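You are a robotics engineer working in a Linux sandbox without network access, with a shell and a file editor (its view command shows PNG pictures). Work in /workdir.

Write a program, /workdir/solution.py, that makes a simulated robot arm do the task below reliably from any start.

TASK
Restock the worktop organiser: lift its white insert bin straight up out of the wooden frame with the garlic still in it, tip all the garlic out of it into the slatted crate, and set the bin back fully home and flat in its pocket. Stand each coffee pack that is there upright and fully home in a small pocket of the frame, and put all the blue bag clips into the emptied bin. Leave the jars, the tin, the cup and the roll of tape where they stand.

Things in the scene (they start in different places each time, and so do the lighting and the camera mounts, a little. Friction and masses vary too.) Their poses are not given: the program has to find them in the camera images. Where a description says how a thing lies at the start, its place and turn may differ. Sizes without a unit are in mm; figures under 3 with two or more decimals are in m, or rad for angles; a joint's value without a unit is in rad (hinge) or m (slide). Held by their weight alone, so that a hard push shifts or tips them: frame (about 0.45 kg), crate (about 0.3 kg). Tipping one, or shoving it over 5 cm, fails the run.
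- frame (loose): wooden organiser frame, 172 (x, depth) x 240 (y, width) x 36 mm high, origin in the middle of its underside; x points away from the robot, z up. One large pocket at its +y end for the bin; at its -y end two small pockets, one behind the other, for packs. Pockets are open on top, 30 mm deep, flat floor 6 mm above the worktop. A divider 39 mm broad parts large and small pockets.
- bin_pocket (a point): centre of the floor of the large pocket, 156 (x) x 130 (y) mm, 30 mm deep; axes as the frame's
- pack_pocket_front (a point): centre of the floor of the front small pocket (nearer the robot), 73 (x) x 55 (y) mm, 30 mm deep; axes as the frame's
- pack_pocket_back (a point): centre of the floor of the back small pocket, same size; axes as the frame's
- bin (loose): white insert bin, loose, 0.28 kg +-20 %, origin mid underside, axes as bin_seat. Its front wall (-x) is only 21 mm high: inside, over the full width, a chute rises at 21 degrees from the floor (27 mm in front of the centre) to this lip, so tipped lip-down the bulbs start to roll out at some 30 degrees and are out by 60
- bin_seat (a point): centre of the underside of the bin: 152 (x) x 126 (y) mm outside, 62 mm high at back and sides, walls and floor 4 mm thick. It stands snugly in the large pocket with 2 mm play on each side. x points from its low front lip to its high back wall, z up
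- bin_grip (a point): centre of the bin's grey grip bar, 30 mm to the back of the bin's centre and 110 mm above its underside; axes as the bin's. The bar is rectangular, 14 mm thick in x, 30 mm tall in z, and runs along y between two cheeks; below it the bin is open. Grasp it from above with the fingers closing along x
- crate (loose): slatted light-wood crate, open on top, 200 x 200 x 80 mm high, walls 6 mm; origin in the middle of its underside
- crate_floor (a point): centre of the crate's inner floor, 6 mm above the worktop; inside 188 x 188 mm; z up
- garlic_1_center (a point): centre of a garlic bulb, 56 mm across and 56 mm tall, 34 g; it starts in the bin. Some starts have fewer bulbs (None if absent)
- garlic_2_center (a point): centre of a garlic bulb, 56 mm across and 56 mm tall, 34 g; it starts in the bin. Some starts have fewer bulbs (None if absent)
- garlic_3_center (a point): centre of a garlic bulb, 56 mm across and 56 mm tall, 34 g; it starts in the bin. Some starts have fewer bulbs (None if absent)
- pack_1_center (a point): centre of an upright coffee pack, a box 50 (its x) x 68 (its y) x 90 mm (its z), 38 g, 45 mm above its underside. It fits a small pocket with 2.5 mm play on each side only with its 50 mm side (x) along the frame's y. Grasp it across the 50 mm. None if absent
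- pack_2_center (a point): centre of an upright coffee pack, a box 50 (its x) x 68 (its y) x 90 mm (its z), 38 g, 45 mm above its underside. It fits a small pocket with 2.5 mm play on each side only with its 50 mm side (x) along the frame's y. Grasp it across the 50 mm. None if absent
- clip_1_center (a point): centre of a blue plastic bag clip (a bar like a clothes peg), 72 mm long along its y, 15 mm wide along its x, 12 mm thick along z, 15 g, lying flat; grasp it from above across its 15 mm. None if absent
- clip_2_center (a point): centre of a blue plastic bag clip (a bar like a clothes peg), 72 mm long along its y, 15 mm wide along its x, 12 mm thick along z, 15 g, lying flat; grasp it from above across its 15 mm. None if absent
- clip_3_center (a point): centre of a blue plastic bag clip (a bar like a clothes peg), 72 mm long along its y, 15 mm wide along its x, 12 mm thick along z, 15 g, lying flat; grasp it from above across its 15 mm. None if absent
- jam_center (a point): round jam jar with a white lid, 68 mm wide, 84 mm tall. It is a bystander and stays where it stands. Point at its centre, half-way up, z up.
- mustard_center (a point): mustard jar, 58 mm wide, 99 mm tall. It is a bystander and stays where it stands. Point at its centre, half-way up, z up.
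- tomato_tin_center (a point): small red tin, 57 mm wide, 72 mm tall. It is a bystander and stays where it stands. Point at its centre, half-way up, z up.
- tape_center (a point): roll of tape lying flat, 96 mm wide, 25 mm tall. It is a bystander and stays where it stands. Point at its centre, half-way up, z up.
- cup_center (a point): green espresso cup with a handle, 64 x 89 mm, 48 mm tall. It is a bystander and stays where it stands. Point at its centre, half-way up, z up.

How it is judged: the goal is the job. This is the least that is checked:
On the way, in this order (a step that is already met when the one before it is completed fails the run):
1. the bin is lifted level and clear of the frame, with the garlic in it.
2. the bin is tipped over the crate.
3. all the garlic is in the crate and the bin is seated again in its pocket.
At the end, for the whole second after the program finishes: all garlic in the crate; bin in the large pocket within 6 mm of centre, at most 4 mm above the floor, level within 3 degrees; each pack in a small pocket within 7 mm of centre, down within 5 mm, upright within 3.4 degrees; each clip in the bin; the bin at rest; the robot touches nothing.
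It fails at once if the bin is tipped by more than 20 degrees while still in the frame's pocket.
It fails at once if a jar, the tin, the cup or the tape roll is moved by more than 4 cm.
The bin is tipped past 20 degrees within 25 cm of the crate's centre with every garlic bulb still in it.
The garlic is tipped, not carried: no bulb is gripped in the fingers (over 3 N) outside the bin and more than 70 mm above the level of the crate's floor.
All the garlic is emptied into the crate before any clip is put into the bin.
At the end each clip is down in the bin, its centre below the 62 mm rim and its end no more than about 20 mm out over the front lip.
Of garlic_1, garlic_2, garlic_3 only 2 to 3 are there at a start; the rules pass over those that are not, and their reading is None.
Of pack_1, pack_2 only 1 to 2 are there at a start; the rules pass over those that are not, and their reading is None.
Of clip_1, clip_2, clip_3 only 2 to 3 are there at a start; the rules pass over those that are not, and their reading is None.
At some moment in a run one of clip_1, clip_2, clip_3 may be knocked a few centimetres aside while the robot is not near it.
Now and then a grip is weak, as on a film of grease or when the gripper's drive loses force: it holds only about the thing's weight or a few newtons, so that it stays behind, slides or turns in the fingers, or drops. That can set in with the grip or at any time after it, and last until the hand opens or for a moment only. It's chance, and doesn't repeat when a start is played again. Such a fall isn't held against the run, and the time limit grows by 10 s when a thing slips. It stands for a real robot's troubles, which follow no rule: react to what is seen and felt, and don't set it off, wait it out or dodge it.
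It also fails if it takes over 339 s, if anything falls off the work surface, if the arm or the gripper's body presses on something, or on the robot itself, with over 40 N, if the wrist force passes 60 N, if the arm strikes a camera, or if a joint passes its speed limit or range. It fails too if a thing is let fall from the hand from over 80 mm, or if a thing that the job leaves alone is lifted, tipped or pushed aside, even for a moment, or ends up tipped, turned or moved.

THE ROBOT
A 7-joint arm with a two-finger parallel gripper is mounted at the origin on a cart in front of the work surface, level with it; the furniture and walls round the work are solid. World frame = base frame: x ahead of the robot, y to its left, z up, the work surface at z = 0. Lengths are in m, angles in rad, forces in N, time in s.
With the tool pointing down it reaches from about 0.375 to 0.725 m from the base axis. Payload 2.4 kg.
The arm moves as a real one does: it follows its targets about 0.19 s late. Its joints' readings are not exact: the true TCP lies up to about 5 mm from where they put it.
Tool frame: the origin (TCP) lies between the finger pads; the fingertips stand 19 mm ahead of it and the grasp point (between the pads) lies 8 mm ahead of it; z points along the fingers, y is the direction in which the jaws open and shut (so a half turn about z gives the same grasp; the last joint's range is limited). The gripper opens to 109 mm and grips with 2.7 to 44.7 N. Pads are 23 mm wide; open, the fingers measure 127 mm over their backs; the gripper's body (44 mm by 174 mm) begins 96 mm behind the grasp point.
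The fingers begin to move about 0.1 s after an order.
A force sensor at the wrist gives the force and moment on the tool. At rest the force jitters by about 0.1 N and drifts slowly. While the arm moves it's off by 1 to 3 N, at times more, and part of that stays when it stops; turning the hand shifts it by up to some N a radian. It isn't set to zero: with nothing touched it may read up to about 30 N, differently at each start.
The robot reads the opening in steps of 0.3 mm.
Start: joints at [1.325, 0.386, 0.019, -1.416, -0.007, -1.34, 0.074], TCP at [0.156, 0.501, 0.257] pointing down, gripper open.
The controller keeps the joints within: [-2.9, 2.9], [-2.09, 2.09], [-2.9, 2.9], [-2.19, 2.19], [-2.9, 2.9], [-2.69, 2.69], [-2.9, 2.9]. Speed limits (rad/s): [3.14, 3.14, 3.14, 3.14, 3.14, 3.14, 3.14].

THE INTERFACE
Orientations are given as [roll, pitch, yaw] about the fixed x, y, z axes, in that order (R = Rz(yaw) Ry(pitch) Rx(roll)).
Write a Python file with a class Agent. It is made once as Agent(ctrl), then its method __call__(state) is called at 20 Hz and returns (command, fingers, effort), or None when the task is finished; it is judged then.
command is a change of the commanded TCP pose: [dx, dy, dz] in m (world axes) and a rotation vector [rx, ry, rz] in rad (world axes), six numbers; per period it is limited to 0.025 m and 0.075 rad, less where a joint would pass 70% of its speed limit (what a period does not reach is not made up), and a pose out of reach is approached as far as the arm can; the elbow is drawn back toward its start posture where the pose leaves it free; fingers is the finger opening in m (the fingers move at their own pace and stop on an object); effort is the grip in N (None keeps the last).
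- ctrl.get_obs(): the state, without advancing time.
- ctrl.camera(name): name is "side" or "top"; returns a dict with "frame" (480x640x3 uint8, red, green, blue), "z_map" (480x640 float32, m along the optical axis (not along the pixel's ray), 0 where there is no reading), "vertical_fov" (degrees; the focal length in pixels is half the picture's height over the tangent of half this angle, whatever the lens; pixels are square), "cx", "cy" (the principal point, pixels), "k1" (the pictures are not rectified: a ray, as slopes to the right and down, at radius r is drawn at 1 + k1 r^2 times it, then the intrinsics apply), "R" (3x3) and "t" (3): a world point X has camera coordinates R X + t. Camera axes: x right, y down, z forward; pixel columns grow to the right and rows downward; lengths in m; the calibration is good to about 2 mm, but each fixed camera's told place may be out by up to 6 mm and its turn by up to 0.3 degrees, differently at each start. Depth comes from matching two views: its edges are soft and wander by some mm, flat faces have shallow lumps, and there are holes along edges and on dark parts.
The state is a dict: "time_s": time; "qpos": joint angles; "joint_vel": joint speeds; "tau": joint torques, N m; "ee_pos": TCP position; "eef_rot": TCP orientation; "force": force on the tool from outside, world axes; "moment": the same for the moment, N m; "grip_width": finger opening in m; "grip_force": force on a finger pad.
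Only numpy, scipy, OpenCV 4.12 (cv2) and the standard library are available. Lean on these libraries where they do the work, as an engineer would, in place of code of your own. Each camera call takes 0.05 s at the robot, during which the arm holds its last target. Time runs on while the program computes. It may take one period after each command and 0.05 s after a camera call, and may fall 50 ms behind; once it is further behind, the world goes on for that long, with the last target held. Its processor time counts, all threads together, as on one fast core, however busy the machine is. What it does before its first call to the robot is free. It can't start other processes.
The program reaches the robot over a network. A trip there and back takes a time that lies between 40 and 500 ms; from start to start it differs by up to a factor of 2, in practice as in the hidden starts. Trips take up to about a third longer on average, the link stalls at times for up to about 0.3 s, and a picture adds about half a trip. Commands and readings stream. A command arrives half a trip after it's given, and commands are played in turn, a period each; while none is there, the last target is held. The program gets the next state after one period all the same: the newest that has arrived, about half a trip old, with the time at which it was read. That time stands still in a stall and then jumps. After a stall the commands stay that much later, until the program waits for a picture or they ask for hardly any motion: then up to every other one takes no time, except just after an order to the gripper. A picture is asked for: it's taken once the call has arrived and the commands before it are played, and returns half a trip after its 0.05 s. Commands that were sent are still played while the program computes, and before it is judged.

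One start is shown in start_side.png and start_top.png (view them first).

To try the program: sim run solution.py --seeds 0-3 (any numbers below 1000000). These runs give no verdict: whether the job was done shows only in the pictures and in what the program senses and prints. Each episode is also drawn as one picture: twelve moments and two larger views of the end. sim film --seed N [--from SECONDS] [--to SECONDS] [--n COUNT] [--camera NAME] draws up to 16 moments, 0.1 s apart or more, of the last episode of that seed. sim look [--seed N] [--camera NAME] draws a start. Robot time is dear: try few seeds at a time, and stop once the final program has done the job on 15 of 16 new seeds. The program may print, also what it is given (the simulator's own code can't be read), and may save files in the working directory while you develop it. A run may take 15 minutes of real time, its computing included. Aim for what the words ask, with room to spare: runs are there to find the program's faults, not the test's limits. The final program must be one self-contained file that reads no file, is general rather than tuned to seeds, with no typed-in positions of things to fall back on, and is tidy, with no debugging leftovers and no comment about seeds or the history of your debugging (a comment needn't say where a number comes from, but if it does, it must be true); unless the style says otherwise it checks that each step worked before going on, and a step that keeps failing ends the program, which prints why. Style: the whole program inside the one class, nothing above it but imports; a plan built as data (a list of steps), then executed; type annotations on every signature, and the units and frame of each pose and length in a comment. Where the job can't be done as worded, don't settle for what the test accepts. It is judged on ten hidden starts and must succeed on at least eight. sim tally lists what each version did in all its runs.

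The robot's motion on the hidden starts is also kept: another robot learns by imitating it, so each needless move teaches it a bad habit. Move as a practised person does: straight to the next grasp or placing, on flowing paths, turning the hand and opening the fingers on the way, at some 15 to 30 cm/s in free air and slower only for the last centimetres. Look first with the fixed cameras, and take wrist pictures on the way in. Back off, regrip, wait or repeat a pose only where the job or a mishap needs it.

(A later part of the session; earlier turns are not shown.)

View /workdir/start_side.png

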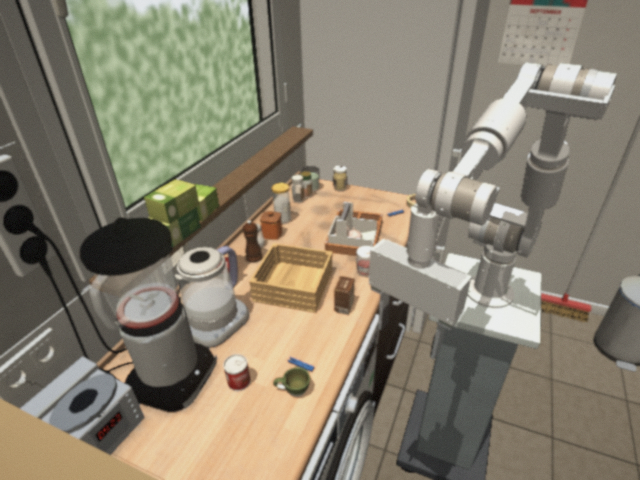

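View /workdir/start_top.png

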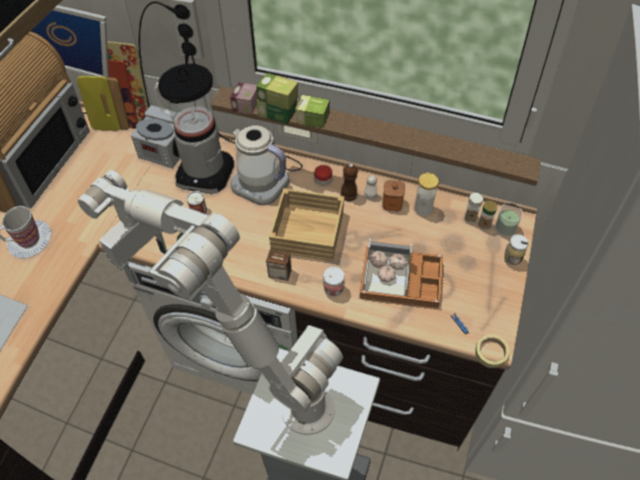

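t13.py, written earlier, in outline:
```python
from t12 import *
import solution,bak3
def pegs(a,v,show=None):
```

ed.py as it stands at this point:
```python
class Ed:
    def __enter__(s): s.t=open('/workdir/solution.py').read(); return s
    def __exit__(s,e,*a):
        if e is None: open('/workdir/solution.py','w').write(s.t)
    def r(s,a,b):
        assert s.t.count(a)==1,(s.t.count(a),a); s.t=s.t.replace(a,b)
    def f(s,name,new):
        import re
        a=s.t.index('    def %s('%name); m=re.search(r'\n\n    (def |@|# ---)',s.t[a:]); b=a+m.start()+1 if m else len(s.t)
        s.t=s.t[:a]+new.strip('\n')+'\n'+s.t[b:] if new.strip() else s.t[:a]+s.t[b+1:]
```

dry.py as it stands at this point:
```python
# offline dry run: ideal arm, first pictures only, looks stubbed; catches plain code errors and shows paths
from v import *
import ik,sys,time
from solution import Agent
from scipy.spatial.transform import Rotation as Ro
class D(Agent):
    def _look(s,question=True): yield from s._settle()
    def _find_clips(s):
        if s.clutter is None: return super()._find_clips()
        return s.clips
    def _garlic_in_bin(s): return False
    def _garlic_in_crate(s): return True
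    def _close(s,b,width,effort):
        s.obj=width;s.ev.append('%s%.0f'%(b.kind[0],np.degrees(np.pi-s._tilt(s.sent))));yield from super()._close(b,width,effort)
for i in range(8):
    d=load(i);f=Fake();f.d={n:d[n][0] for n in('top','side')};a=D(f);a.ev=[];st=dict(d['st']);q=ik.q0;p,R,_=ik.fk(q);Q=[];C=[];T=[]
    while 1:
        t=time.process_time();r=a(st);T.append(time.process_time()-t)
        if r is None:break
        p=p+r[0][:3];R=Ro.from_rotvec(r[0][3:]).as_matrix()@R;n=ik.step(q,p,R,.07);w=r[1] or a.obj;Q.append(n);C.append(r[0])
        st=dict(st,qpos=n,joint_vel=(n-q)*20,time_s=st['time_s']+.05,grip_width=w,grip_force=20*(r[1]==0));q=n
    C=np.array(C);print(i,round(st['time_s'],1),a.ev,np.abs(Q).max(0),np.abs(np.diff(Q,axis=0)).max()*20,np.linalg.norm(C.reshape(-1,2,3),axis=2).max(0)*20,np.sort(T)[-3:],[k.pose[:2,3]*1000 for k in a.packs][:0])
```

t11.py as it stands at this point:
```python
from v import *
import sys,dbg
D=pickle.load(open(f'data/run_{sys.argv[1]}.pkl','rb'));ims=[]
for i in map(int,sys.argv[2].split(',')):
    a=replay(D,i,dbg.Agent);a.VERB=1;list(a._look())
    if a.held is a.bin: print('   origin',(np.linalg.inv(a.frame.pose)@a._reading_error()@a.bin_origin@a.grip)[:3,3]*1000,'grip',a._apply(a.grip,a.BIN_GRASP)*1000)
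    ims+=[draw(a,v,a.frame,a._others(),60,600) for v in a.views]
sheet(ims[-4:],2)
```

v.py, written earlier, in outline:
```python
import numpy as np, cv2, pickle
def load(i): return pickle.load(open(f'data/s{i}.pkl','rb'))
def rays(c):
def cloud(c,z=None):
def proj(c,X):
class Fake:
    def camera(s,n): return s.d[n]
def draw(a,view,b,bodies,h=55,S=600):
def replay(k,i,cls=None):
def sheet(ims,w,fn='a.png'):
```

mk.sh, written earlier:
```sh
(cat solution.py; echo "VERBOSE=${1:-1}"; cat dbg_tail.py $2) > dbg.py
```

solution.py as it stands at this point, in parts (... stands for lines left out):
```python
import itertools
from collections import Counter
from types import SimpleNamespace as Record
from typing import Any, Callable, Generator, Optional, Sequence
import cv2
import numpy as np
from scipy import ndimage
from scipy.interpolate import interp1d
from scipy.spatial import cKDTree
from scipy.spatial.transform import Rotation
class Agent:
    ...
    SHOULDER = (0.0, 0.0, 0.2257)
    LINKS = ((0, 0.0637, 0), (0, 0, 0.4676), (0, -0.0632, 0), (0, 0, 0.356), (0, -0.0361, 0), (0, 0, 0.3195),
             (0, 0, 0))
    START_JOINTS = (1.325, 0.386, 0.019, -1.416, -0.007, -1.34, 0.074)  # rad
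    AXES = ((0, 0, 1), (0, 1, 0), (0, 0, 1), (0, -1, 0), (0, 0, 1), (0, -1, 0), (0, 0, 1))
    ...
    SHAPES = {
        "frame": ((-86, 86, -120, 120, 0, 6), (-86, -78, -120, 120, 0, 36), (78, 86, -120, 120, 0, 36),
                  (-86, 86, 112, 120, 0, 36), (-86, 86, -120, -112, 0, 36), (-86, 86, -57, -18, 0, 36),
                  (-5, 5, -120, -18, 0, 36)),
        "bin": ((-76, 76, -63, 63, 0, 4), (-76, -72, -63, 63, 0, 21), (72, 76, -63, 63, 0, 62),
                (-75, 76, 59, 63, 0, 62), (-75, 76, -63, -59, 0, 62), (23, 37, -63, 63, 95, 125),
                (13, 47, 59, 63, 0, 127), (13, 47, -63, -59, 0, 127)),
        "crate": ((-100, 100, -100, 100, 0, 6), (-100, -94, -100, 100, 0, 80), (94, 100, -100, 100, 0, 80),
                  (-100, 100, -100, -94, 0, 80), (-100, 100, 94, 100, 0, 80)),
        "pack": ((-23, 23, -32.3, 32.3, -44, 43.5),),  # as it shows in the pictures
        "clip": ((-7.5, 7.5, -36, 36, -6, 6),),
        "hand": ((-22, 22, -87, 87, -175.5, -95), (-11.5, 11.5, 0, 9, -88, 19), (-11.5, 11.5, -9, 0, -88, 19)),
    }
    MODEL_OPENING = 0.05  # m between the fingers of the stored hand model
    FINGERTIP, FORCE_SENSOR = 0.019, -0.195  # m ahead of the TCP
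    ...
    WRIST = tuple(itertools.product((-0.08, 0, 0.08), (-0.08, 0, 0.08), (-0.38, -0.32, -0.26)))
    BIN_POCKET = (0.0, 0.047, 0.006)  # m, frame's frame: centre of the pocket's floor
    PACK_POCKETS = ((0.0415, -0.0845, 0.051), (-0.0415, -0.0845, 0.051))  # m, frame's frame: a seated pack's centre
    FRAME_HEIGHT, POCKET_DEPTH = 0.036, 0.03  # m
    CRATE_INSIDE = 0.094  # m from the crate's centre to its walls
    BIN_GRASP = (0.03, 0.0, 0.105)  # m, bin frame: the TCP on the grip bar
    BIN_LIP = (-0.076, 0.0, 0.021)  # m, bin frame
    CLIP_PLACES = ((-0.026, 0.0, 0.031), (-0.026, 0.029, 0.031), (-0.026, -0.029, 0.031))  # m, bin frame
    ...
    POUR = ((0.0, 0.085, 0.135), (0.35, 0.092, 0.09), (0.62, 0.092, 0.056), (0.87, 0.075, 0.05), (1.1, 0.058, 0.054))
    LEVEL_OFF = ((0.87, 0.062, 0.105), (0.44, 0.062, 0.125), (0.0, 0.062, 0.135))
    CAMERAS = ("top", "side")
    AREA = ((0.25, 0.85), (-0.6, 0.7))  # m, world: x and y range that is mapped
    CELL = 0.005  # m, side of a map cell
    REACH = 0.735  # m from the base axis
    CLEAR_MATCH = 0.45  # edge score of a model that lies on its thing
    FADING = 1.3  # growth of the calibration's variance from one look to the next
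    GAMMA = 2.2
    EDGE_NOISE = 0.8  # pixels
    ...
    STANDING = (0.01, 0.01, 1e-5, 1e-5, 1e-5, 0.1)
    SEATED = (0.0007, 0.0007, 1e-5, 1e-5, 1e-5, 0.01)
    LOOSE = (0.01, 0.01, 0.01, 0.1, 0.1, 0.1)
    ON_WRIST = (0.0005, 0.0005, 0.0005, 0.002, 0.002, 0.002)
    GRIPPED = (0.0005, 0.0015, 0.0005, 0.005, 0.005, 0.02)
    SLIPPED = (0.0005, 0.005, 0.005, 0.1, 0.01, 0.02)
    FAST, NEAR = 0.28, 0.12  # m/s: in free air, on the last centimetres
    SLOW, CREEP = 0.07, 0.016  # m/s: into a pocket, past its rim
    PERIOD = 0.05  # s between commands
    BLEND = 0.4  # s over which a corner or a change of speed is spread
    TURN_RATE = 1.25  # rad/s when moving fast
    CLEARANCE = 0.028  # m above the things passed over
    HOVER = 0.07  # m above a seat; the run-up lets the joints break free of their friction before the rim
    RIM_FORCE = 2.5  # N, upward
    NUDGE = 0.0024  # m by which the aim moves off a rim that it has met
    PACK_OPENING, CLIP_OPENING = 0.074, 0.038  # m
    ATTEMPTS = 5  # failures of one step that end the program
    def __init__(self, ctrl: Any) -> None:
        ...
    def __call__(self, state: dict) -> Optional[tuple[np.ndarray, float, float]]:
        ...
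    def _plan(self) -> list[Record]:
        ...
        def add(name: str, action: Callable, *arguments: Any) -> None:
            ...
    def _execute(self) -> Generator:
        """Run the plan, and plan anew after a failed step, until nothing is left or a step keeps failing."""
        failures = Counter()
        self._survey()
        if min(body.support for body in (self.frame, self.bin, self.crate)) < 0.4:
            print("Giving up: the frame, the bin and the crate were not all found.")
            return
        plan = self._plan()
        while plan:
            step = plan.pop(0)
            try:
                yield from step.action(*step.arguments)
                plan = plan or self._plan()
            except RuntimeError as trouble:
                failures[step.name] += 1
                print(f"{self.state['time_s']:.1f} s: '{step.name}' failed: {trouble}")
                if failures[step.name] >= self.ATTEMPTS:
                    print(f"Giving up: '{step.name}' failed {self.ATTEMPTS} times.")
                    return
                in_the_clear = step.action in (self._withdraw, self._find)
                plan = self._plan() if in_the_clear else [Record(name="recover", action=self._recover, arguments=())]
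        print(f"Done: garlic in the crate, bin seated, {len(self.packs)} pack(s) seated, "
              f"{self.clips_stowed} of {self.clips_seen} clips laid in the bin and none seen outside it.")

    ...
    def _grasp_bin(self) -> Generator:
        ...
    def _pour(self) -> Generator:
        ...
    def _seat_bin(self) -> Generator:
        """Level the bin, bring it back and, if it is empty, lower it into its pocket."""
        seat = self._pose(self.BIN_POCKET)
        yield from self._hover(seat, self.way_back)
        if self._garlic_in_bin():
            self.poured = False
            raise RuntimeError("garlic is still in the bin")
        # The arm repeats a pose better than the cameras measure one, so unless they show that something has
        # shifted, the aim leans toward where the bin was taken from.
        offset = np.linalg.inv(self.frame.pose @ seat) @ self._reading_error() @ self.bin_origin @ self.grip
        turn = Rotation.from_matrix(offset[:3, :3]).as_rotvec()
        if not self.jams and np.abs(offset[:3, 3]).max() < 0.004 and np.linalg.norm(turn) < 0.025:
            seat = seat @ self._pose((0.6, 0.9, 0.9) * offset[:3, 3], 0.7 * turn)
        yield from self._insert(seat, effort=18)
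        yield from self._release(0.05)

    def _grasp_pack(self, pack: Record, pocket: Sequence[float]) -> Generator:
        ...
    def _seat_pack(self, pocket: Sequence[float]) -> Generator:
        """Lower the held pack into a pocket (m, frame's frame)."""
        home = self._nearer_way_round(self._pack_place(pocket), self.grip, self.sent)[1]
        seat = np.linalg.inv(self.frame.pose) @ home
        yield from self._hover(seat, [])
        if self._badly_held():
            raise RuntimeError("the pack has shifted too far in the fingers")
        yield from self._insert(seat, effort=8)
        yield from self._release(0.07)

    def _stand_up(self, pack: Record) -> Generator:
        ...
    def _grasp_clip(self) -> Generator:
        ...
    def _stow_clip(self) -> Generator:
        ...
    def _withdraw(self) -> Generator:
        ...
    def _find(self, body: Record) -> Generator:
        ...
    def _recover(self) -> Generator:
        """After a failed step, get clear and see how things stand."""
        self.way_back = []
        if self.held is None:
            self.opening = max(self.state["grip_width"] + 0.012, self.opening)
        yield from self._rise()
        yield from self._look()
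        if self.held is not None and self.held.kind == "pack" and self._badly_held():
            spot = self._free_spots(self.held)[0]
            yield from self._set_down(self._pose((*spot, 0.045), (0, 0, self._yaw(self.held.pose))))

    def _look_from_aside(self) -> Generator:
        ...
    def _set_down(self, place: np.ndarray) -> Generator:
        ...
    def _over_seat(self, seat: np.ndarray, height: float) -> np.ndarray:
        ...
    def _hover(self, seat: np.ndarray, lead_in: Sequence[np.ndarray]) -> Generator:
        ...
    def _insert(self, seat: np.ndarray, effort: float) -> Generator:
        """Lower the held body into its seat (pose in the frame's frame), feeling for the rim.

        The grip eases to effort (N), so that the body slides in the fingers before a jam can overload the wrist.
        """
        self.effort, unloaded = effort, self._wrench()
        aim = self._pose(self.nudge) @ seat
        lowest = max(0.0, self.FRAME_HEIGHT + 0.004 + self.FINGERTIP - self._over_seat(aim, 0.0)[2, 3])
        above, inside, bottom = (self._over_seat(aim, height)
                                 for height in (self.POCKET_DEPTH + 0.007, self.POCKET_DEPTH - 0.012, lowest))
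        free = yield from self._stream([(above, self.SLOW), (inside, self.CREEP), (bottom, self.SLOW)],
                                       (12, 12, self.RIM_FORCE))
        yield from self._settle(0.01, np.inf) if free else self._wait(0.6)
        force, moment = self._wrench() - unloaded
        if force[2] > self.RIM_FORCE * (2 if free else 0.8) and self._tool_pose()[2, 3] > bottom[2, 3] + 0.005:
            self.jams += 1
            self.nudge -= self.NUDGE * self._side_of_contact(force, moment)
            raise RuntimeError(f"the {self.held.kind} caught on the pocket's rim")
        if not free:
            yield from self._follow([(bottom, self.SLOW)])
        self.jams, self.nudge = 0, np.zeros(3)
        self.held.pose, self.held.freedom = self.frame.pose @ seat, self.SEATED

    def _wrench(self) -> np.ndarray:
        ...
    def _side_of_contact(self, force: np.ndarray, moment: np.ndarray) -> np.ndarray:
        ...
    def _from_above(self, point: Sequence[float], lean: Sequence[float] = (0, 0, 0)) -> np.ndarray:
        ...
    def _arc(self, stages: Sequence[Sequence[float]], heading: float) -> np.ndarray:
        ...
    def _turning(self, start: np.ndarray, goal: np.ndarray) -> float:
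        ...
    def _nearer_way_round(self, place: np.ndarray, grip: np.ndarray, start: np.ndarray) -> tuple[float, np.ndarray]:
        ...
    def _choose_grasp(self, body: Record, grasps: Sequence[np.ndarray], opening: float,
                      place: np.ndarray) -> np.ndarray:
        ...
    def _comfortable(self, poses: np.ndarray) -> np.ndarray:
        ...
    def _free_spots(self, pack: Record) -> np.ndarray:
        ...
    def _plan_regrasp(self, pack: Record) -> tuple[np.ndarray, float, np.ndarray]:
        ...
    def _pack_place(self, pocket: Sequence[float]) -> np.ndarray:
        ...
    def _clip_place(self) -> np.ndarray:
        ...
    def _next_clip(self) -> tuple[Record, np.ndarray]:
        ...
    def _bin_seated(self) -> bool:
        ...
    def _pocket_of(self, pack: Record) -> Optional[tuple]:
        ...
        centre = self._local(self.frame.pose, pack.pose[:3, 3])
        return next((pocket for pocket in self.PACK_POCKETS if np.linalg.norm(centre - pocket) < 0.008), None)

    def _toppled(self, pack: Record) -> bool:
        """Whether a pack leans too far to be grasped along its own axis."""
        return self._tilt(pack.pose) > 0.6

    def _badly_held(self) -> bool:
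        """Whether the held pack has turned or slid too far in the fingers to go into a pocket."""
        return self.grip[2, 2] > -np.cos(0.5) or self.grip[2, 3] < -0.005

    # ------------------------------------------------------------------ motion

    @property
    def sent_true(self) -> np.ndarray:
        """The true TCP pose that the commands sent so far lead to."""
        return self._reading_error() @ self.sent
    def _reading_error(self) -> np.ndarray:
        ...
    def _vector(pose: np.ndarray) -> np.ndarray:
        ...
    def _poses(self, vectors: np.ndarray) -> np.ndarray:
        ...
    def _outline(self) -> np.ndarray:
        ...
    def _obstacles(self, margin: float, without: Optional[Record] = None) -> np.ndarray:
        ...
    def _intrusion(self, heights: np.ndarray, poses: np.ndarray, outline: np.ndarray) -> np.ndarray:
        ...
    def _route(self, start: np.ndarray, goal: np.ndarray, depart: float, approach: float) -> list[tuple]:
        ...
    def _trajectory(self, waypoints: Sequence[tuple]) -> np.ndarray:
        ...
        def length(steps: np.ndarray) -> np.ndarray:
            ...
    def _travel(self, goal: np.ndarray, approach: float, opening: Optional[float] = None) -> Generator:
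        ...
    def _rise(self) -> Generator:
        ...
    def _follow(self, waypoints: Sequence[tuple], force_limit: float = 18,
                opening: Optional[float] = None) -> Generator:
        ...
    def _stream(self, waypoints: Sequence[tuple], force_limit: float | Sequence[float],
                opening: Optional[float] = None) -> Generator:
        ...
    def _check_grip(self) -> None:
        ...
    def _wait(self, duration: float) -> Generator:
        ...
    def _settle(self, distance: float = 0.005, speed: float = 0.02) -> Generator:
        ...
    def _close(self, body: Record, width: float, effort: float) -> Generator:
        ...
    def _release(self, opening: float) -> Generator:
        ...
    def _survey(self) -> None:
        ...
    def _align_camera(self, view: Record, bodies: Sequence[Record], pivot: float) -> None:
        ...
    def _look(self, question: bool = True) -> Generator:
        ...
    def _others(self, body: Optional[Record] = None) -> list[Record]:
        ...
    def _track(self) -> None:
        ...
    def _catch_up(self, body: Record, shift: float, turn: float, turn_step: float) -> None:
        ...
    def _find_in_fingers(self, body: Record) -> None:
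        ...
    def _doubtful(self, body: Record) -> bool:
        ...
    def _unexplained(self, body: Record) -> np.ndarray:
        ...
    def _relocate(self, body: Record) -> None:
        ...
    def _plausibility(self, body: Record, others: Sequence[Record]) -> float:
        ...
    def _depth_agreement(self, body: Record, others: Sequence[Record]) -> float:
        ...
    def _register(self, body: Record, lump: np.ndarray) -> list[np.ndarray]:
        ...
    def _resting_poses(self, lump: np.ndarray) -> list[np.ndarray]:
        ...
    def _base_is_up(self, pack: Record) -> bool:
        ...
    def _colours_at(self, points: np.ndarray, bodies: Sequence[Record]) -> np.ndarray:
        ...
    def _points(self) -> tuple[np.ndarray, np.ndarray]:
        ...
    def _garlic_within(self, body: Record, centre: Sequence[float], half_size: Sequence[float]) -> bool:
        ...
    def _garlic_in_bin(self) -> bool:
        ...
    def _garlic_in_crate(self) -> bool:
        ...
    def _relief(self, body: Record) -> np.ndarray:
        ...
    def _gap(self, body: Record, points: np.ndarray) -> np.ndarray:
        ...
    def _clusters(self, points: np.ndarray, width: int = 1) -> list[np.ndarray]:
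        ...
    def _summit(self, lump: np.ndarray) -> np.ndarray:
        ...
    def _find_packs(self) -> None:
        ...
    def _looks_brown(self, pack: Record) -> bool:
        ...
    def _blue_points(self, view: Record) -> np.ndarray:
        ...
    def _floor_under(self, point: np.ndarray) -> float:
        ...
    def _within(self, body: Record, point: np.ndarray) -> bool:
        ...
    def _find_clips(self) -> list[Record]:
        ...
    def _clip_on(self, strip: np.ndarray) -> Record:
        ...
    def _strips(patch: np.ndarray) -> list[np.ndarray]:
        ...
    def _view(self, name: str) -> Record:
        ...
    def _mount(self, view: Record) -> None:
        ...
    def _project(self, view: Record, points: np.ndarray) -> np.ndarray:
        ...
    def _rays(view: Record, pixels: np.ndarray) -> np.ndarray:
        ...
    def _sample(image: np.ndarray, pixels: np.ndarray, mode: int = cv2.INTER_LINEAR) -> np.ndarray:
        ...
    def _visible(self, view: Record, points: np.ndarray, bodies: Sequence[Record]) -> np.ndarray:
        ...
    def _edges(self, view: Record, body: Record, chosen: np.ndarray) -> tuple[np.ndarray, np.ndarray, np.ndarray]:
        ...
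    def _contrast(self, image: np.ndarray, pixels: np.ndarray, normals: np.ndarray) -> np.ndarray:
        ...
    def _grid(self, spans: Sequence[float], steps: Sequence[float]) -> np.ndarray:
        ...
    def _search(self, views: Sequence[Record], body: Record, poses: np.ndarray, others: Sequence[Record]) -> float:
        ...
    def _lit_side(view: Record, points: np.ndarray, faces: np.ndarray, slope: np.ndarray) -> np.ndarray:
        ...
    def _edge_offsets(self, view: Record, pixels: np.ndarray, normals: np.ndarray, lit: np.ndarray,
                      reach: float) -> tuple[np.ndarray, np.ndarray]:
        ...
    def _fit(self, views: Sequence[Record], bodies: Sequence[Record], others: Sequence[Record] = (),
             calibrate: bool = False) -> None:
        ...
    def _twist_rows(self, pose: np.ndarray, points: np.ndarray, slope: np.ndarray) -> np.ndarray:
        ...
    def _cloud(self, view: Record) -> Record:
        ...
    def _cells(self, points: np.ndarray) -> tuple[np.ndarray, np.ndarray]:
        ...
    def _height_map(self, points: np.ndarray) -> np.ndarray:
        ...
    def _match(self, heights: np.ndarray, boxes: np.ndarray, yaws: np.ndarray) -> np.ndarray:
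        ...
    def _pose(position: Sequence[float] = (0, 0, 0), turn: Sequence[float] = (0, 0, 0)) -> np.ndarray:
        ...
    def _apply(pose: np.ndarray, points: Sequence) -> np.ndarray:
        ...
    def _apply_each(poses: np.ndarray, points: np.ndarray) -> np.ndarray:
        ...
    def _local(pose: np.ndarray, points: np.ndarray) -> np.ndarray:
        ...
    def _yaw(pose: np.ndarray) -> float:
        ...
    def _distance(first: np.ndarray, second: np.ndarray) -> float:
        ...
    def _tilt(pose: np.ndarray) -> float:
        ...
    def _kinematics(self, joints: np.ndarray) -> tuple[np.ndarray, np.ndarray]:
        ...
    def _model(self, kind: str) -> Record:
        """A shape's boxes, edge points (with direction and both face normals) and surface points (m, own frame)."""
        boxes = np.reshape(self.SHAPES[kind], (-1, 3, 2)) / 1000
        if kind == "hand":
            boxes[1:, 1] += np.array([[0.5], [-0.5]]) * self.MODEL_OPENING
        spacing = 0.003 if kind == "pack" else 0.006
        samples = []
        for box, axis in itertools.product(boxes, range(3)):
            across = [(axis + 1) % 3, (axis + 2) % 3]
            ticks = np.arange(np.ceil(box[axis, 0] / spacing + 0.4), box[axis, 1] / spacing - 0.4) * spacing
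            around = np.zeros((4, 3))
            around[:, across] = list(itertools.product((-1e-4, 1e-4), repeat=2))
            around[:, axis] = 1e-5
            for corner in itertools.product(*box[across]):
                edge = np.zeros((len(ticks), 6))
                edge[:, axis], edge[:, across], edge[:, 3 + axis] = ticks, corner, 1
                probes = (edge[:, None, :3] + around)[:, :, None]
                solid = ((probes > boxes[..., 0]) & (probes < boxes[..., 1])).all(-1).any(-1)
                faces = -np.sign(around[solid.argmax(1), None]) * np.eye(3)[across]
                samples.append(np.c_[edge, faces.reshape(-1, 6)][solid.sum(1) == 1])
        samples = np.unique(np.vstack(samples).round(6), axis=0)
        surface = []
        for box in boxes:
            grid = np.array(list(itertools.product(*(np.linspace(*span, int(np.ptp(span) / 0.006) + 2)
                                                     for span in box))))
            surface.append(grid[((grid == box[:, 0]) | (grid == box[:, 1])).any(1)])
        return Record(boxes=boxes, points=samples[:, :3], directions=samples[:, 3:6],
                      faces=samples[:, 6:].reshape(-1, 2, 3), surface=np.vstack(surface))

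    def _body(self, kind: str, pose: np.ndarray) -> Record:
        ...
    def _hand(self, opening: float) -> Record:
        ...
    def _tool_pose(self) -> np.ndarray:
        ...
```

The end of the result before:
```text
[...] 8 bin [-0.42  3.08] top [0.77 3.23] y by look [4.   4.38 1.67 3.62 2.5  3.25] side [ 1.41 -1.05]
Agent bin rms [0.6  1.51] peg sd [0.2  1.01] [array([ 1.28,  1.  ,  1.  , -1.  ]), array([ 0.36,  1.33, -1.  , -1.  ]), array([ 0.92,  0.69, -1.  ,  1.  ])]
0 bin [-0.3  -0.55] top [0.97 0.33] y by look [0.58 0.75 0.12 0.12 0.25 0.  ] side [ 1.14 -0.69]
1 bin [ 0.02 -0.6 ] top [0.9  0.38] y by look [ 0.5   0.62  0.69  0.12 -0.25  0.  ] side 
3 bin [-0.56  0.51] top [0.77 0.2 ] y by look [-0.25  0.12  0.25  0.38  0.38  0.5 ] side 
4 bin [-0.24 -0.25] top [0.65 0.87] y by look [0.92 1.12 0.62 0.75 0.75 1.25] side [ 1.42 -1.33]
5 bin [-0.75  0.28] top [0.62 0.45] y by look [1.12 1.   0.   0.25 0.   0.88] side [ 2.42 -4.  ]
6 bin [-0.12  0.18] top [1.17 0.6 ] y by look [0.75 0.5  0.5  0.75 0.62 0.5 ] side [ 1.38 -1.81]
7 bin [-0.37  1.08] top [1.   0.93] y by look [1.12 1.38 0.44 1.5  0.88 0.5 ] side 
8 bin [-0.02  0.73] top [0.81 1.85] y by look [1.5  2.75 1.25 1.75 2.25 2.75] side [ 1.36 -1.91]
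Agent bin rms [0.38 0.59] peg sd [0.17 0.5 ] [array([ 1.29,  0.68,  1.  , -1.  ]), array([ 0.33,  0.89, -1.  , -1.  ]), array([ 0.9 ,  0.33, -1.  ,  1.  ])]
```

```bash
cd /workdir && cat > t14.py <<'EOF'
from t13 import *
def variant(sel,name):
    class V(solution.Agent):
        def _model(s,k):
            m=super()._model(k)
            if k=='frame':
                keep=sel(m)
                m.points,m.directions,m.faces=m.points[keep],m.directions[keep],m.faces[keep]
            return m
    V.__name__=name;return V
evaluate(variant(lambda m:m.points[:,2]>0,'nobottom'))
evaluate(variant(lambda m:(m.points[:,2]>0)|(m.points[:,1]>-.1199),'no -y bottom'))
EOF
OMP_NUM_THREADS=1 python3 t14.py
```

```text
0 bin [-0.32 -0.75] top [1.05 0.2 ] y by look [0.42 0.75 0.   0.   0.   0.  ] side [ 1.22 -0.75]
1 bin [-1.22 -0.67] top [0.19 0.4 ] y by look [0.5  0.62 0.69 0.12 0.   0.  ] side 
3 bin [-0.94  0.44] top [0.68 0.15] y by look [-0.25  0.12  0.19  0.25  0.38  0.38] side 
4 bin [-0.8  -0.94] top [0.52 0.52] y by look [0.5  0.75 0.25 0.25 0.58 1.  ] side [ 1.17 -1.58]
5 bin [-0.51 -0.93] top [ 0.59 -0.3 ] y by look [-0.58  0.12 -0.62 -0.75  0.    0.75] side [ 2.62 -4.12]
6 bin [-0.79  0.1 ] top [0.87 0.45] y by look [0.67 0.33 0.38 0.5  0.5  0.25] side [ 1.15 -2.05]
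7 bin [-0.43 -0.4 ] top [ 0.75 -0.1 ] y by look [-0.5   0.5  -0.44  0.    0.12  0.  ] side 
8 bin [-0.08 -0.61] top [0.79 0.67] y by look [-0.08  0.5   0.83 -0.25  2.5   2.75] side [ 1.38 -3.  ]
nobottom bin rms [0.72 0.66] peg sd [0.24 0.3 ] [array([ 1.15,  0.19,  1.  , -1.  ]), array([ 0.16,  0.42, -1.  , -1.  ]), array([ 0.65, -0.11, -1.  ,  1.  ])]
0 bin [-0.34 -0.67] top [0.95 0.2 ] y by look [0.42 0.75 0.   0.   0.   0.  ] side [ 1.11 -0.69]
1 bin [ 0.02 -0.6 ] top [0.9  0.38] y by look [ 0.5   0.62  0.69  0.12 -0.25  0.  ] side 
3 bin [-0.56  0.51] top [0.77 0.2 ] y by look [-0.25  0.12  0.25  0.38  0.38  0.5 ] side 
4 bin [-0.23 -0.38] top [0.62 0.77] y by look [0.83 0.88 0.62 0.5  0.75 1.25] side [ 1.42 -1.42]
5 bin [-0.75 -0.9 ] top [ 0.61 -0.33] y by look [-0.5   0.   -0.56 -0.92  0.    0.62] side [ 2.5  -4.38]
6 bin [-0.09  0.12] top [1.2  0.53] y by look [0.67 0.42 0.44 0.62 0.62 0.5 ] side [ 1.41 -1.88]
7 bin [-0.27 -0.28] top [ 1.02 -0.02] y by look [-0.25  0.38 -0.38 -0.08  0.38  0.25] side 
8 bin [ 0.04 -0.39] top [0.83 1.04] y by look [0.08 1.38 1.08 0.5  2.5  2.75] side [ 1.42 -2.54]
no -y bottom bin rms [0.37 0.53] peg sd [0.19 0.41] [array([ 1.31,  0.29,  1.  , -1.  ]), array([ 0.34,  0.54, -1.  , -1.  ]), array([ 0.86, -0.06, -1.  ,  1.  ])]
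```

```bash
cd /workdir && cat > e7.py <<'EOF'
from ed import Ed
with Ed() as e:
    e.r('''        surface = []
''','''        if kind == "frame":  # the foot of its far end is seen edge-on and runs into its own shadow
            samples = samples[(samples[:, 2] > 0) | (samples[:, 1] > boxes[0, 1, 0])]
        surface = []
''')
    e.r('''        self.effort, unloaded = effort, self._wrench()
''','''        self.effort, firm, unloaded = effort, self.effort, self._wrench()
''')
    e.r('''self._side_of_contact(force, moment)
''','''self._side_of_contact(force, moment)
            yield from self._follow([(self._over_seat(seat, self.HOVER), self.NEAR)], np.inf)
            self.effort = firm
''')
    e.r('''            step = plan.pop(0)
''','''            step, jams = plan.pop(0), self.jams
''')
    e.r("in_the_clear = step.action in (self._withdraw, self._find)","in_the_clear = step.action in (self._withdraw, self._find) or (self.held and self.jams > jams)")
    e.f('_hover','''
    def _hover(self, seat: np.ndarray) -> Generator:
        """Carry the held body to above its seat (pose in the frame's frame) and look; if it hangs askew, right it."""
        for _ in range(2):
            lead_in, self.way_back = self.way_back, []
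            route = self._route([self.sent_true, *lead_in][-1], self._over_seat(seat, self.HOVER), 0.0, 0.0)
            yield from self._follow([(pose, self.FAST) for pose in lead_in] + route)
            yield from self._look()
            if self._badly_held():
                raise RuntimeError("the pack has shifted too far in the fingers")
            if self._tilt(self.held.pose) < 0.06 and self._distance(self.held.pose, self.frame.pose @ seat) < 0.008:
                return
''')
    e.r("self._hover(seat, self.way_back)","self._hover(seat)")
    e.r('''self._hover(seat, [])
        if self._badly_held():
            raise RuntimeError("the pack has shifted too far in the fingers")
''','''self._hover(seat)
''')
    e.r('''if self.held is not None and self.held.kind == "pack" and self._badly_held():''','''if self.held is not None and self._badly_held():''')
    e.f('_badly_held','''
    def _badly_held(self) -> bool:
        """Whether the held body is a pack that has turned or slid too far in the fingers to go into a pocket."""
        return self.held.kind == "pack" and (self.grip[2, 2] > -np.cos(0.5) or self.grip[2, 3] < -0.005)
''')
    e.r("the foot of its far end","the foot of its -y end")
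EOF
python3 e7.py; sed -i 's/ATTEMPTS=2/ATTEMPTS=3/' dbg_tail.py; sh mk.sh 0; OMP_NUM_THREADS=1 python3 dry.py | cut -c1-60| grep -v Done && sim run dbg.py --seeds 8,9,10,11 | sed 's/\[ */[/g; s/  */ /g; s/-0\. /0 /g'; sim tally | tail -2
```

```text
unused {'note'}
0 32.7 ['b0', 'p0', 'c0', 'c0'] [1.32 1.01 0.79 1.76 0.57 1.
1 34.3 ['b0', 'p0', 'c0', 'c0'] [1.32 0.93 0.74 1.85 0.69 1.
2 48.0 ['b0', 'p0', 'p0', 'c0', 'c0', 'c0'] [1.36 0.99 0.9  
3 50.6 ['b0', 'p0', 'p0', 'c0', 'c0', 'c0'] [1.32 0.98 0.68 
4 49.2 ['b0', 'p0', 'p0', 'c0', 'c0', 'c0'] [1.32 0.99 0.81 
5 38.7 ['b0', 'p0', 'c0', 'c0', 'c0'] [1.32 0.91 0.79 1.8  0
6 46.4 ['b0', 'p0', 'p0', 'c0', 'c0'] [1.32 1.05 0.76 1.94 0
7 49.5 ['b0', 'p0', 'p0', 'c0', 'c0', 'c0'] [1.32 0.88 0.71 
seed 8: ran (63.13 s, 1.19 s of it while the program computed)
 peaks (forces smoothed over 0.04 s; joint_speed as a share of its limit): {'wrist_N': 11.2, 'joint_speed': 0.44}
 printed:
 survey 0.31 frame[535.4 136.5 0. ][0. 0. 6.6]s0.80 crate[555.1 -275.4 0 ][0. 0. -2.9]s0.78 pack[372.3 -284.4 45. ][0 0. 84.5]s0.74 pack[476. 505.2 45. ][0 0 1.4]s0.85 3 clips
 insert bin True track [0. 0.4] w 13.8 F [0.8 1.1 1.3]
 insert pack True track [0.1 0 ] w 49.7 F [0.7 1. 0.9]
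 insert pack True track [0.1 -0.1] w 49.5 F [1. 1. 1.4]
 Done: garlic in the crate, bin seated, 2 pack(s) seated, 3 of 3 clips laid in the bin and none seen outside it.
 log 53210
seed 9: ran (55.47 s, 1.62 s of it while the program computed)
 peaks (forces smoothed over 0.04 s; joint_speed as a share of its limit): {'wrist_N': 13.59, 'joint_speed': 0.57}
 printed:
 survey 0.35 frame[603. -145.8 0. ][0. 0. 6.5]s0.62 crate[541. 194.3 0 ][0 0 10.]s0.69 pack[357.7 293.9 45. ][0. 0. 59.]s0.82 pack[401.2 -359.9 45. ][0. 0. 47.2]s0.77 2 clips
 insert bin True track [0.2 0. ] w 13.8 F [1.6 0.8 0.9]
 weak 22.0333 pack 3.005458004772663
 insert pack True track [0.1 0 ] w 49.5 F [0.8 0.6 1.2]
 insert pack True track [0.2 0. ] w 49.7 F [1.4 1.2 1.3]
 RELOCATE pack*[-41.5 -84.5 51. ][0. 0. 90.]s0.62 -> pack*[-41.5 -84.5 51. ][0. 0. 90.]s0.60 False ([0.5, 0.32, 0.38, 0.4, 0.4, 0.45], 604) 0.41
 Done: garlic in the crate, bin seated, 2 pack(s) seated, 2 of 2 clips laid in the bin and none seen outside it.
 log 64334
seed 10: ran (79.83 s, 2.82 s of it while the program computed)
 peaks (forces smoothed over 0.04 s; joint_speed as a share of its limit): {'wrist_N': 9.54, 'joint_speed': 0.42}
 printed:
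 survey 0.33 frame[570.2 49.4 0. ][0 0. -8.]s0.76 crate[600.8 -300.4 0 ][0. 0. 7.6]s0.74 pack[400.3 452.7 45. ][0 0. 118.1]s0.74 pack[536.5 451.8 45. ][0 0 140.6]s0.76 3 clips
 insert bin False track [0.2 0 ] w 13.8 F [1.4 0.8 3.2]
 19.4 s: 'seat the bin' failed: the bin caught on the pocket's rim
 insert bin False track [0.3 -1.4] w 13.8 F [1.3 1.9 2.8]
 25.2 s: 'seat the bin' failed: the bin caught on the pocket's rim
 insert bin True track [0. 0.3] w 13.8 F [1.5 1. 0.8]
 insert pack True track [0.1 0 ] w 49.5 F [0.9 1. 1.3]
 insert pack True track [0.1 0. ] w 49.5 F [0.8 0.8 1.1]
 weak 56.1667 clip 2.5926170870661736
 76.5 s: 'grasp a clip' failed: no loose clip is in sight
 Done: garlic in the crate, bin seated, 2 pack(s) seated, 3 of 3 clips laid in the bin and none seen outside it.
 log 58958
seed 11: stopped at 30.55 s: the force at the wrist passed 60 N (30.55 s, 0.83 s of it while the program computed)
 peaks (forces smoothed over 0.04 s; joint_speed as a share of its limit): {'wrist_N': 64.53, 'joint_speed': 0.5}
 printed:
 survey 0.32 frame[550.6 120.1 0. ][0. 0 -10.7]s0.73 crate[561.6 -222.6 0 ][0. 0 -8.4]s0.61 pack[430.9 301.2 45. ][0 0 106.1]s0.69 2 clips
 insert bin True track [0.2 0. ] w 13.8 F [2. 1.1 1.2]
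 insert pack True track [0.2 0. ] w 50.0 F [1.4 1.3 1. ]
seed 8 drawn, picture: /workdir/pics/film_41_8.png
seed 9 drawn, picture: /workdir/pics/film_41_9.png
seed 10 drawn, picture: /workdir/pics/film_41_10.png
seed 11 drawn, picture: /workdir/pics/film_41_11.png
4 run
version 20, dbg.py: 4 runs, on seeds 8-11; peak wrist force 64 N, highest fall 42 mm, largest shift of a thing to be left alone 0 mm
The program as it stands hasn't run.
```

```bash
cd /workdir && sim film --seed 11 --from 27 --to 30.5 --n 4 --camera side; python3 t11.py 58958 0,1,3,4,5,6,2,3 | sed 's/\[ */[/g; s/  */ /g; s/-0\. /0 /g'; python3 -c "
from v import *
trace(58958,6,7.6,4);print();trace(58958,16.3,19.4,3);print();trace(58958,22.5,25.2,3)"
```

View /workdir/pics/film_41_11.png

```text
picture: /workdir/pics/part_4_11.png
 RELOCATE bin*[-0.5 46.8 6. ][0. 0 -0.2]s0.68 -> bin*[-0.5 46.8 6. ][0. 0 -0.2]s0.69 False ([0.41, 0.31, 0.27, 0.32, 0.33, 0.34], 978) 0.99
 look 4.3 frame[571.5 48.4 0. ][0 0. -7.9]s0.71 bin*[-0.5 46.8 6. ][0. 0 -0.2]s0.69 pack[400.2 453.1 45. ][0 0 116.8]s0.79 pack[537.3 451.1 45. ][0 0 140.9]s0.80 clips 3 err [-0.5 -1.4 -0.9] dgrip 
 look 11.7 frame[571.1 48.3 0. ][0 0. -7.8]s0.63 bin[591.1 -375.2 109.6][-0.3 -62.8 -98. ]s0.83 pack[399.7 453.1 45. ][0 0 116.6]s0.76 pack[536.9 451.2 45. ][0 0 141.3]s0.79 clips 3 err [-1.4 -1.2 -2.5] dgrip [-0.3 -0.4 0.1] [49.2 56.5]
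 origin [0. 47.4 5.5] grip [-0.6 -0.3 -0.1]
 look 20.4 frame[571.7 54.2 0. ][0 0 -7.1]s0.68 bin*[1.4 56.7 77.9][8.5 0.1 -0.4]s0.70 pack[400. 453.5 45. ][0 0 116.6]s0.76 pack[537.4 451.7 45. ][0 0 140.9]s0.81 clips 4 err [0.2 -0.6 -1.1] dgrip [13.9 0.1 -1.2] [36. 44.8]
 origin [1.5 57. 7.1] grip [-1.7 -0.4 -0.1]
 look 22.0 frame[571.7 54. 0. ][0 0 -7.]s0.71 bin*[-0.5 49.1 76.8][0 -0.7 0.2]s0.72 pack[400.1 453.3 45. ][0 0 116.7]s0.79 pack[537.5 451.5 45. ][0 0 140.8]s0.79 clips 4 err [0 -0.5 -1.1] dgrip [1.8 -0.4 -1. ] [47.6 54.7]
 origin [0.8 59.1 8. ] grip [0.3 -2.1 -1.4]
 look 26.2 frame[571.6 53.7 0. ][0 0 -7.]s0.75 bin*[0.2 38.9 76. ][-5.3 -0.2 0.1]s0.71 pack[400.2 453. 45. ][0 0 116.7]s0.75 pack[537.5 451.4 45. ][0 0 140.9]s0.78 clips 4 err [0. -0.6 -1. ] dgrip [-9.3 0.3 1.5] [41.4 47.6]
 origin [1.2 49.9 6.5] grip [0.6 -2.2 -1.1]
 look 28.2 frame[571.6 54.1 0. ][0 0 -7.]s0.71 bin*[0.2 45.2 75.4][-0.4 0.5 -0.1]s0.70 pack[400. 453.3 45. ][0 0 116.6]s0.76 pack[537.4 451.4 45. ][0 0 141.]s0.79 clips 4 err [0.1 -0.7 -1.1] dgrip [-2.5 0.3 0.7] [45.6 52.4]
 origin [1.5 46.9 5.7] grip [-1.3 -0.9 -0.1]
 look 16.1 frame[571.3 48.6 0. ][0 0. -7.8]s0.68 bin*[-0.5 47.5 76. ][0.4 -0.2 -0.3]s0.70 pack[399.9 453.1 45. ][0 0 116.5]s0.78 pack[537.3 451.4 45. ][0 0 140.9]s0.80 clips 3 err [-0.2 -0.4 -1. ] dgrip [1. -0.2 -0.1] [44.9 51.6]
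 origin [-0.3 48.9 5.9] grip [-0.4 -0.8 -0.3]
 look 20.4 frame[571.7 54.2 0. ][0 0 -7.1]s0.68 bin*[1.4 56.7 77.9][8.5 0.1 -0.4]s0.70 pack[400. 453.5 45. ][0 0 116.6]s0.76 pack[537.4 451.7 45. ][0 0 140.9]s0.81 clips 4 err [0.2 -0.6 -1.1] dgrip [13.9 0.1 -1.2] [36. 44.8]
 origin [1.5 57. 7.1] grip [-1.7 -0.4 -0.1]
6.03 [607.9  91.9 111.9] [607.7  92.  111.9] [ 0.1  0.1 -0.3] [ 0.02 -0.03  0.06] 32.9 0.0 0.0 40
6.22 [608.1  91.8 111.7] [607.7  92.  111.9] [-0.4 -0.1  2.1] [ 0.01 -0.04  0.07] 13.8 40.0 0.0 40
6.42 [608.1  91.8 111.6] [607.7  91.9 116.2] [-0.5 -0.1  5.2] [ 0.05 -0.04  0.06] 13.8 40.0 0.0 40
6.62 [608.1  91.9 111.4] [607.7  91.9 138.4] [-0.   0.2  5.9] [ 0.03 -0.05  0.07] 13.8 40.0 0.0 40
6.83 [608.1  91.9 111.3] [607.5  90.9 183. ] [-0.2 -0.2  2.9] [-0.02 -0.06  0.08] 13.8 40.0 0.0 40
7.03 [605.3  91.7 117.2] [606.5  65.2 213.3] [ 0.8 -0.2 -4. ] [ 0.01 -0.25  0.1 ] 13.8 40.0 0.0 40
7.22 [606.3  91.9 142.9] [604.5  11.1 215.7] [-0.  -1.2 -4.6] [ 0.03 -0.12  0.07] 13.8 40.0 0.0 40
7.40 [606.5  91.2 181.5] [602.5 -44.9 216.2] [-0.4  1.1 -2.3] [ 0.04 -0.12  0.05] 13.8 40.0 0.0 40

16.33 [607.9  91.6 182.2] [608.   91.7 181.8] [ 0.1 -0.4 -2.7] [ 0.03 -0.08  0.05] 13.8 40.0 0.0 18
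16.48 [608.   91.6 182.2] [608.   91.7 177.5] [-0.4  0.1 -2.8] [ 0.02 -0.08  0.06] 13.8 18.0 0.0 18
16.63 [608.1  91.6 182.1] [608.1  91.9 168.1] [-0.1 -0.2 -2.4] [ 0.02 -0.1   0.05] 13.8 18.0 0.0 18
16.78 [609.1  91.8 180.4] [608.1  92.1 157.8] [-0.4  0.5 -2.1] [ 0.01 -0.08  0.04] 13.8 18.0 0.0 18
16.93 [609.3  92.  174.2] [608.2  92.2 150. ] [ 0.2 -0.1 -2. ] [ 0.   -0.09  0.05] 13.8 18.0 0.0 18
17.08 [608.7  92.1 163.5] [608.2  92.3 146.3] [ 0.1  0.1 -2.3] [ 0.02 -0.11  0.04] 13.8 18.0 0.0 18
17.22 [608.4  92.2 155.2] [608.2  92.3 143.9] [-0.   0.6 -2.5] [ 0.03 -0.08  0.06] 13.8 18.0 0.0 18
17.38 [608.3  92.2 148.7] [608.2  92.3 141.5] [ 0.  -0.3 -1.9] [ 0.01 -0.09  0.07] 13.8 18.0 0.0 18
17.52 [608.4  92.3 145.9] [608.2  92.3 139.1] [ 0.1  0.3 -2.8] [ 0.02 -0.1   0.07] 13.8 18.0 0.0 18
17.67 [608.4  92.3 143.4] [608.2  92.3 136.7] [-0.5 -0.3 -2.7] [ 0.01 -0.11  0.06] 13.8 18.0 0.0 18
17.81 [608.3  92.3 141. ] [608.2  92.3 134.3] [ 0.2 -0.3 -1.8] [ 0.03 -0.06  0.07] 13.8 18.0 0.0 18
17.98 [608.5  90.6 139.3] [608.2  92.3 132.7] [ 0.3 -1.   2.1] [ 0.13 -0.04  0.1 ] 13.8 18.0 0.0 18
18.09 [608.2  88.  137.3] [608.2  92.3 132.7] [-1.1 -1.5  2.5] [-0.06  0.09  0.11] 13.8 18.0 0.0 18
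18.28 [608.9  86.8 134.7] [608.2  92.3 132.7] [-0.8 -2.7  4.4] [-0.26  0.08  0.11] 13.8 18.0 0.0 18
18.43 [608.9  89.8 133.5] [608.2  92.3 132.7] [-0.5 -2.1  4.5] [-0.25 -0.06  0.1 ] 13.8 18.0 0.0 18
18.57 [608.5  91.1 133.1] [608.2  92.3 132.8] [-0.4 -2.8  3.6] [-0.21 -0.1   0.08] 13.8 18.0 0.0 18
18.73 [608.   91.7 132.5] [608.2  92.3 137.1] [-0.3 -2.7  3.5] [-0.21 -0.15  0.06] 13.8 18.0 0.0 18
18.88 [607.7  92.  132.3] [608.2  92.3 150.8] [ 0.  -2.7  4.1] [-0.21 -0.16  0.07] 13.8 18.0 0.0 18
19.01 [607.5  93.  132.8] [608.2  92.4 168.3] [ 0.1 -1.9 -0.4] [-0.18 -0.15  0.05] 13.8 18.0 0.0 18
19.18 [606.4 100.4 138.2] [608.2  92.4 179.5] [-1.4  1.3 -3.5] [ 0.04 -0.31  0.11] 13.8 18.0 0.0 18
19.29 [607.   97.4 151. ] [608.2  92.4 181.7] [-1.   0.6 -2.1] [-0.03 -0.08  0.07] 13.8 18.0 0.0 18

22.53 [607.6  99.3 181.8] [607.7  98.7 177.2] [-0.2 -0.2 -2.4] [ 0.18 -0.1   0.06] 13.8 18.0 0.0 18
22.69 [607.6  99.  181.7] [607.8  97.3 167.9] [-0.1 -0.5 -3. ] [ 0.2  -0.1   0.06] 13.8 18.0 0.0 18
22.83 [608.8  98.9 180.2] [608.   95.8 157.6] [-0.4  0.1 -2.3] [ 0.2  -0.11  0.05] 13.8 18.0 0.0 18
22.99 [608.7  98.4 172.7] [608.2  94.8 149.5] [ 0.4  0.  -1.8] [ 0.17 -0.11  0.05] 13.8 18.0 0.0 18
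23.12 [608.3  97.9 164.7] [608.2  94.5 145.5] [-0.2 -0.8 -2.2] [ 0.18 -0.13  0.06] 13.8 18.0 0.0 18
23.26 [608.2  96.6 156. ] [608.2  94.5 143.1] [ 0.3 -0.9 -2.5] [ 0.2  -0.13  0.06] 13.8 18.0 0.0 18
23.44 [608.3  94.7 148.3] [608.2  94.5 140.7] [-0.5  0.1 -2.4] [ 0.18 -0.14  0.06] 13.8 18.0 0.0 18
23.59 [608.5  93.7 144.9] [608.2  94.5 138.3] [ 0.3  0.2 -2.1] [ 0.16 -0.13  0.06] 13.8 18.0 0.0 18
23.73 [608.6  93.1 142.5] [608.2  94.5 135.9] [ 0.3  0.3 -2.7] [ 0.19 -0.13  0.07] 13.8 18.0 0.0 18
23.89 [608.6  93.6 140.9] [608.2  94.5 135.1] [-0.6  0.3  1.8] [-0.02 -0.02  0.01] 13.8 18.0 0.0 18
24.04 [609.1  95.5 138.5] [608.2  94.5 135.1] [-0.4  1.1  3.7] [ 0.14 -0.08  0.  ] 13.8 18.0 0.0 18
24.18 [609.1  95.6 136.7] [608.2  94.5 135.1] [0.5 1.8 3.7] [ 0.2  -0.14  0.04] 13.8 18.0 0.0 18
24.33 [608.8  95.3 135.9] [608.2  94.5 135.1] [0.6 1.9 4.7] [ 0.25 -0.17  0.05] 13.8 18.0 0.0 18
24.49 [608.7  94.9 135.6] [608.3  94.5 135.7] [0.7 2.5 5.8] [ 0.25 -0.18  0.06] 13.8 18.0 0.0 18
24.64 [608.7  95.  135.6] [608.4  94.9 143. ] [0.9 2.9 5.9] [ 0.27 -0.22  0.05] 13.8 18.0 0.0 18
24.78 [608.6  95.  135.6] [608.7  95.7 159. ] [0.9 2.8 5.7] [ 0.27 -0.28  0.06] 13.8 18.0 0.0 18
24.93 [606.7  93.6 136.1] [609.   96.5 174.3] [ 0.8 -0.3 -1.5] [ 0.06 -0.27  0.13] 13.8 18.0 0.0 18
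25.08 [606.4  92.7 144.9] [609.1  96.8 180.4] [-0.4 -0.1 -3.8] [ 0.22 -0.11  0.05] 13.8 18.0 0.0 18
```

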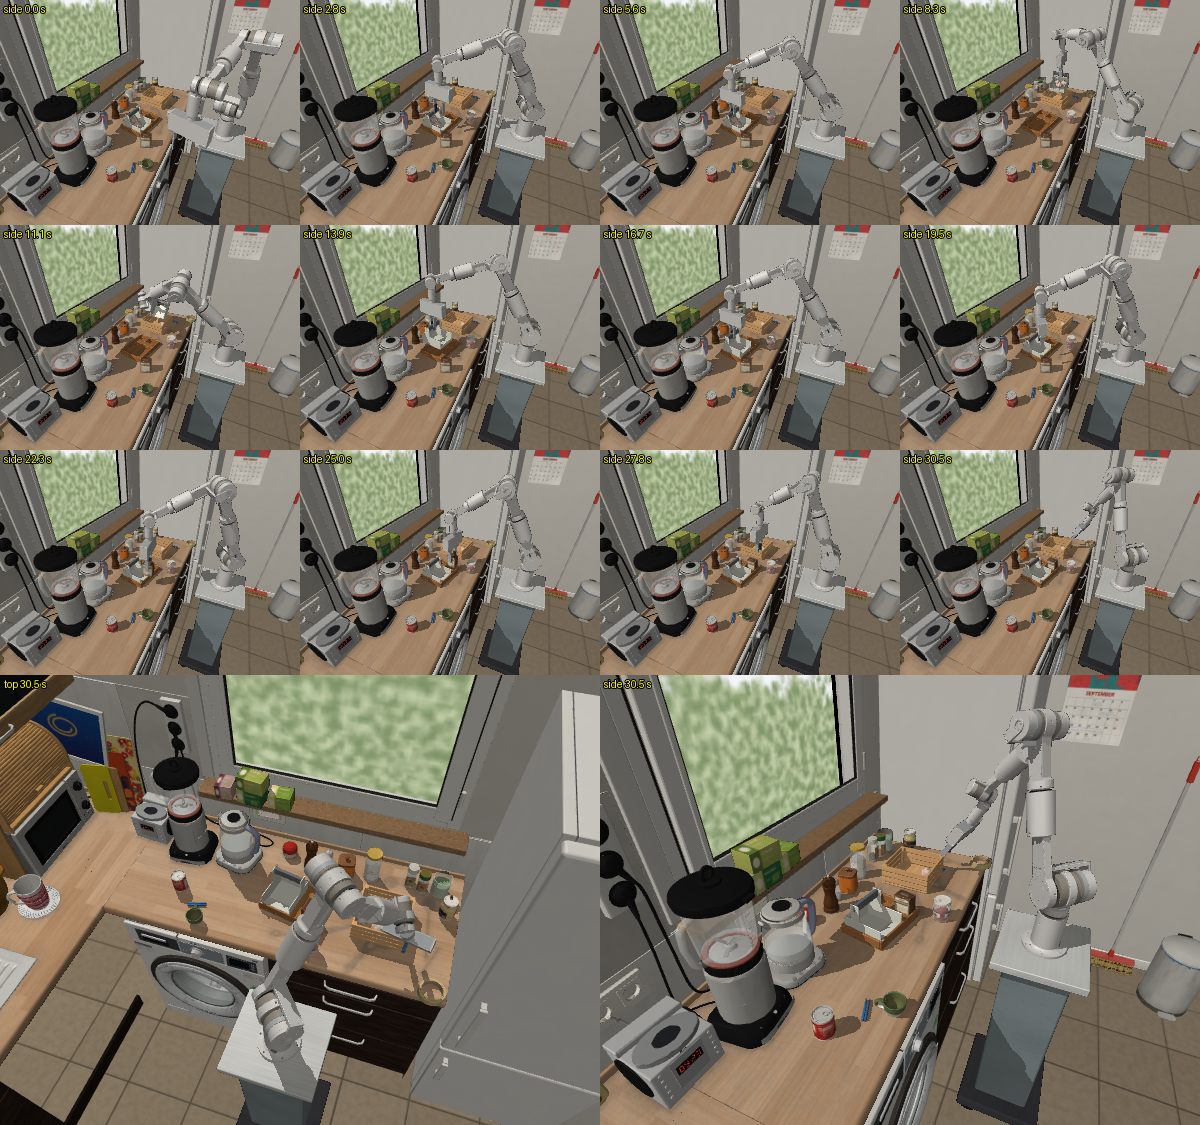

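```bash
cd /workdir && cat > x_cap.py <<'EOF'
Dbg=Agent
class Agent(Dbg):
    def _plan(s): return []
EOF
sh mk.sh 0 x_cap.py; sim run dbg.py --seeds 11 | sed 's/\[ */[/g; s/  */ /g; s/-0\. /0 /g'; sim film --seed 11 --from 28.4 --to 30.5 --n 4 --camera top; sim look --seed 11 --camera top
```

```text
unused {'note'}
seed 11: ran (1.97 s, 0.28 s of it while the program computed)
 peaks (forces smoothed over 0.04 s; joint_speed as a share of its limit): {'wrist_N': 0.02, 'joint_speed': 0.0}
 printed:
 survey 0.27 frame[550.6 120.1 0. ][0. 0 -10.7]s0.73 crate[561.6 -222.6 0 ][0. 0 -8.4]s0.61 pack[430.9 301.2 45. ][0 0 106.1]s0.69 2 clips
 Done: garlic in the crate, bin seated, 1 pack(s) seated, 0 of 2 clips laid in the bin and none seen outside it.
 log 67959
1 run
picture: /workdir/pics/part_5_11.png
picture: /workdir/pics/look_1.png
```

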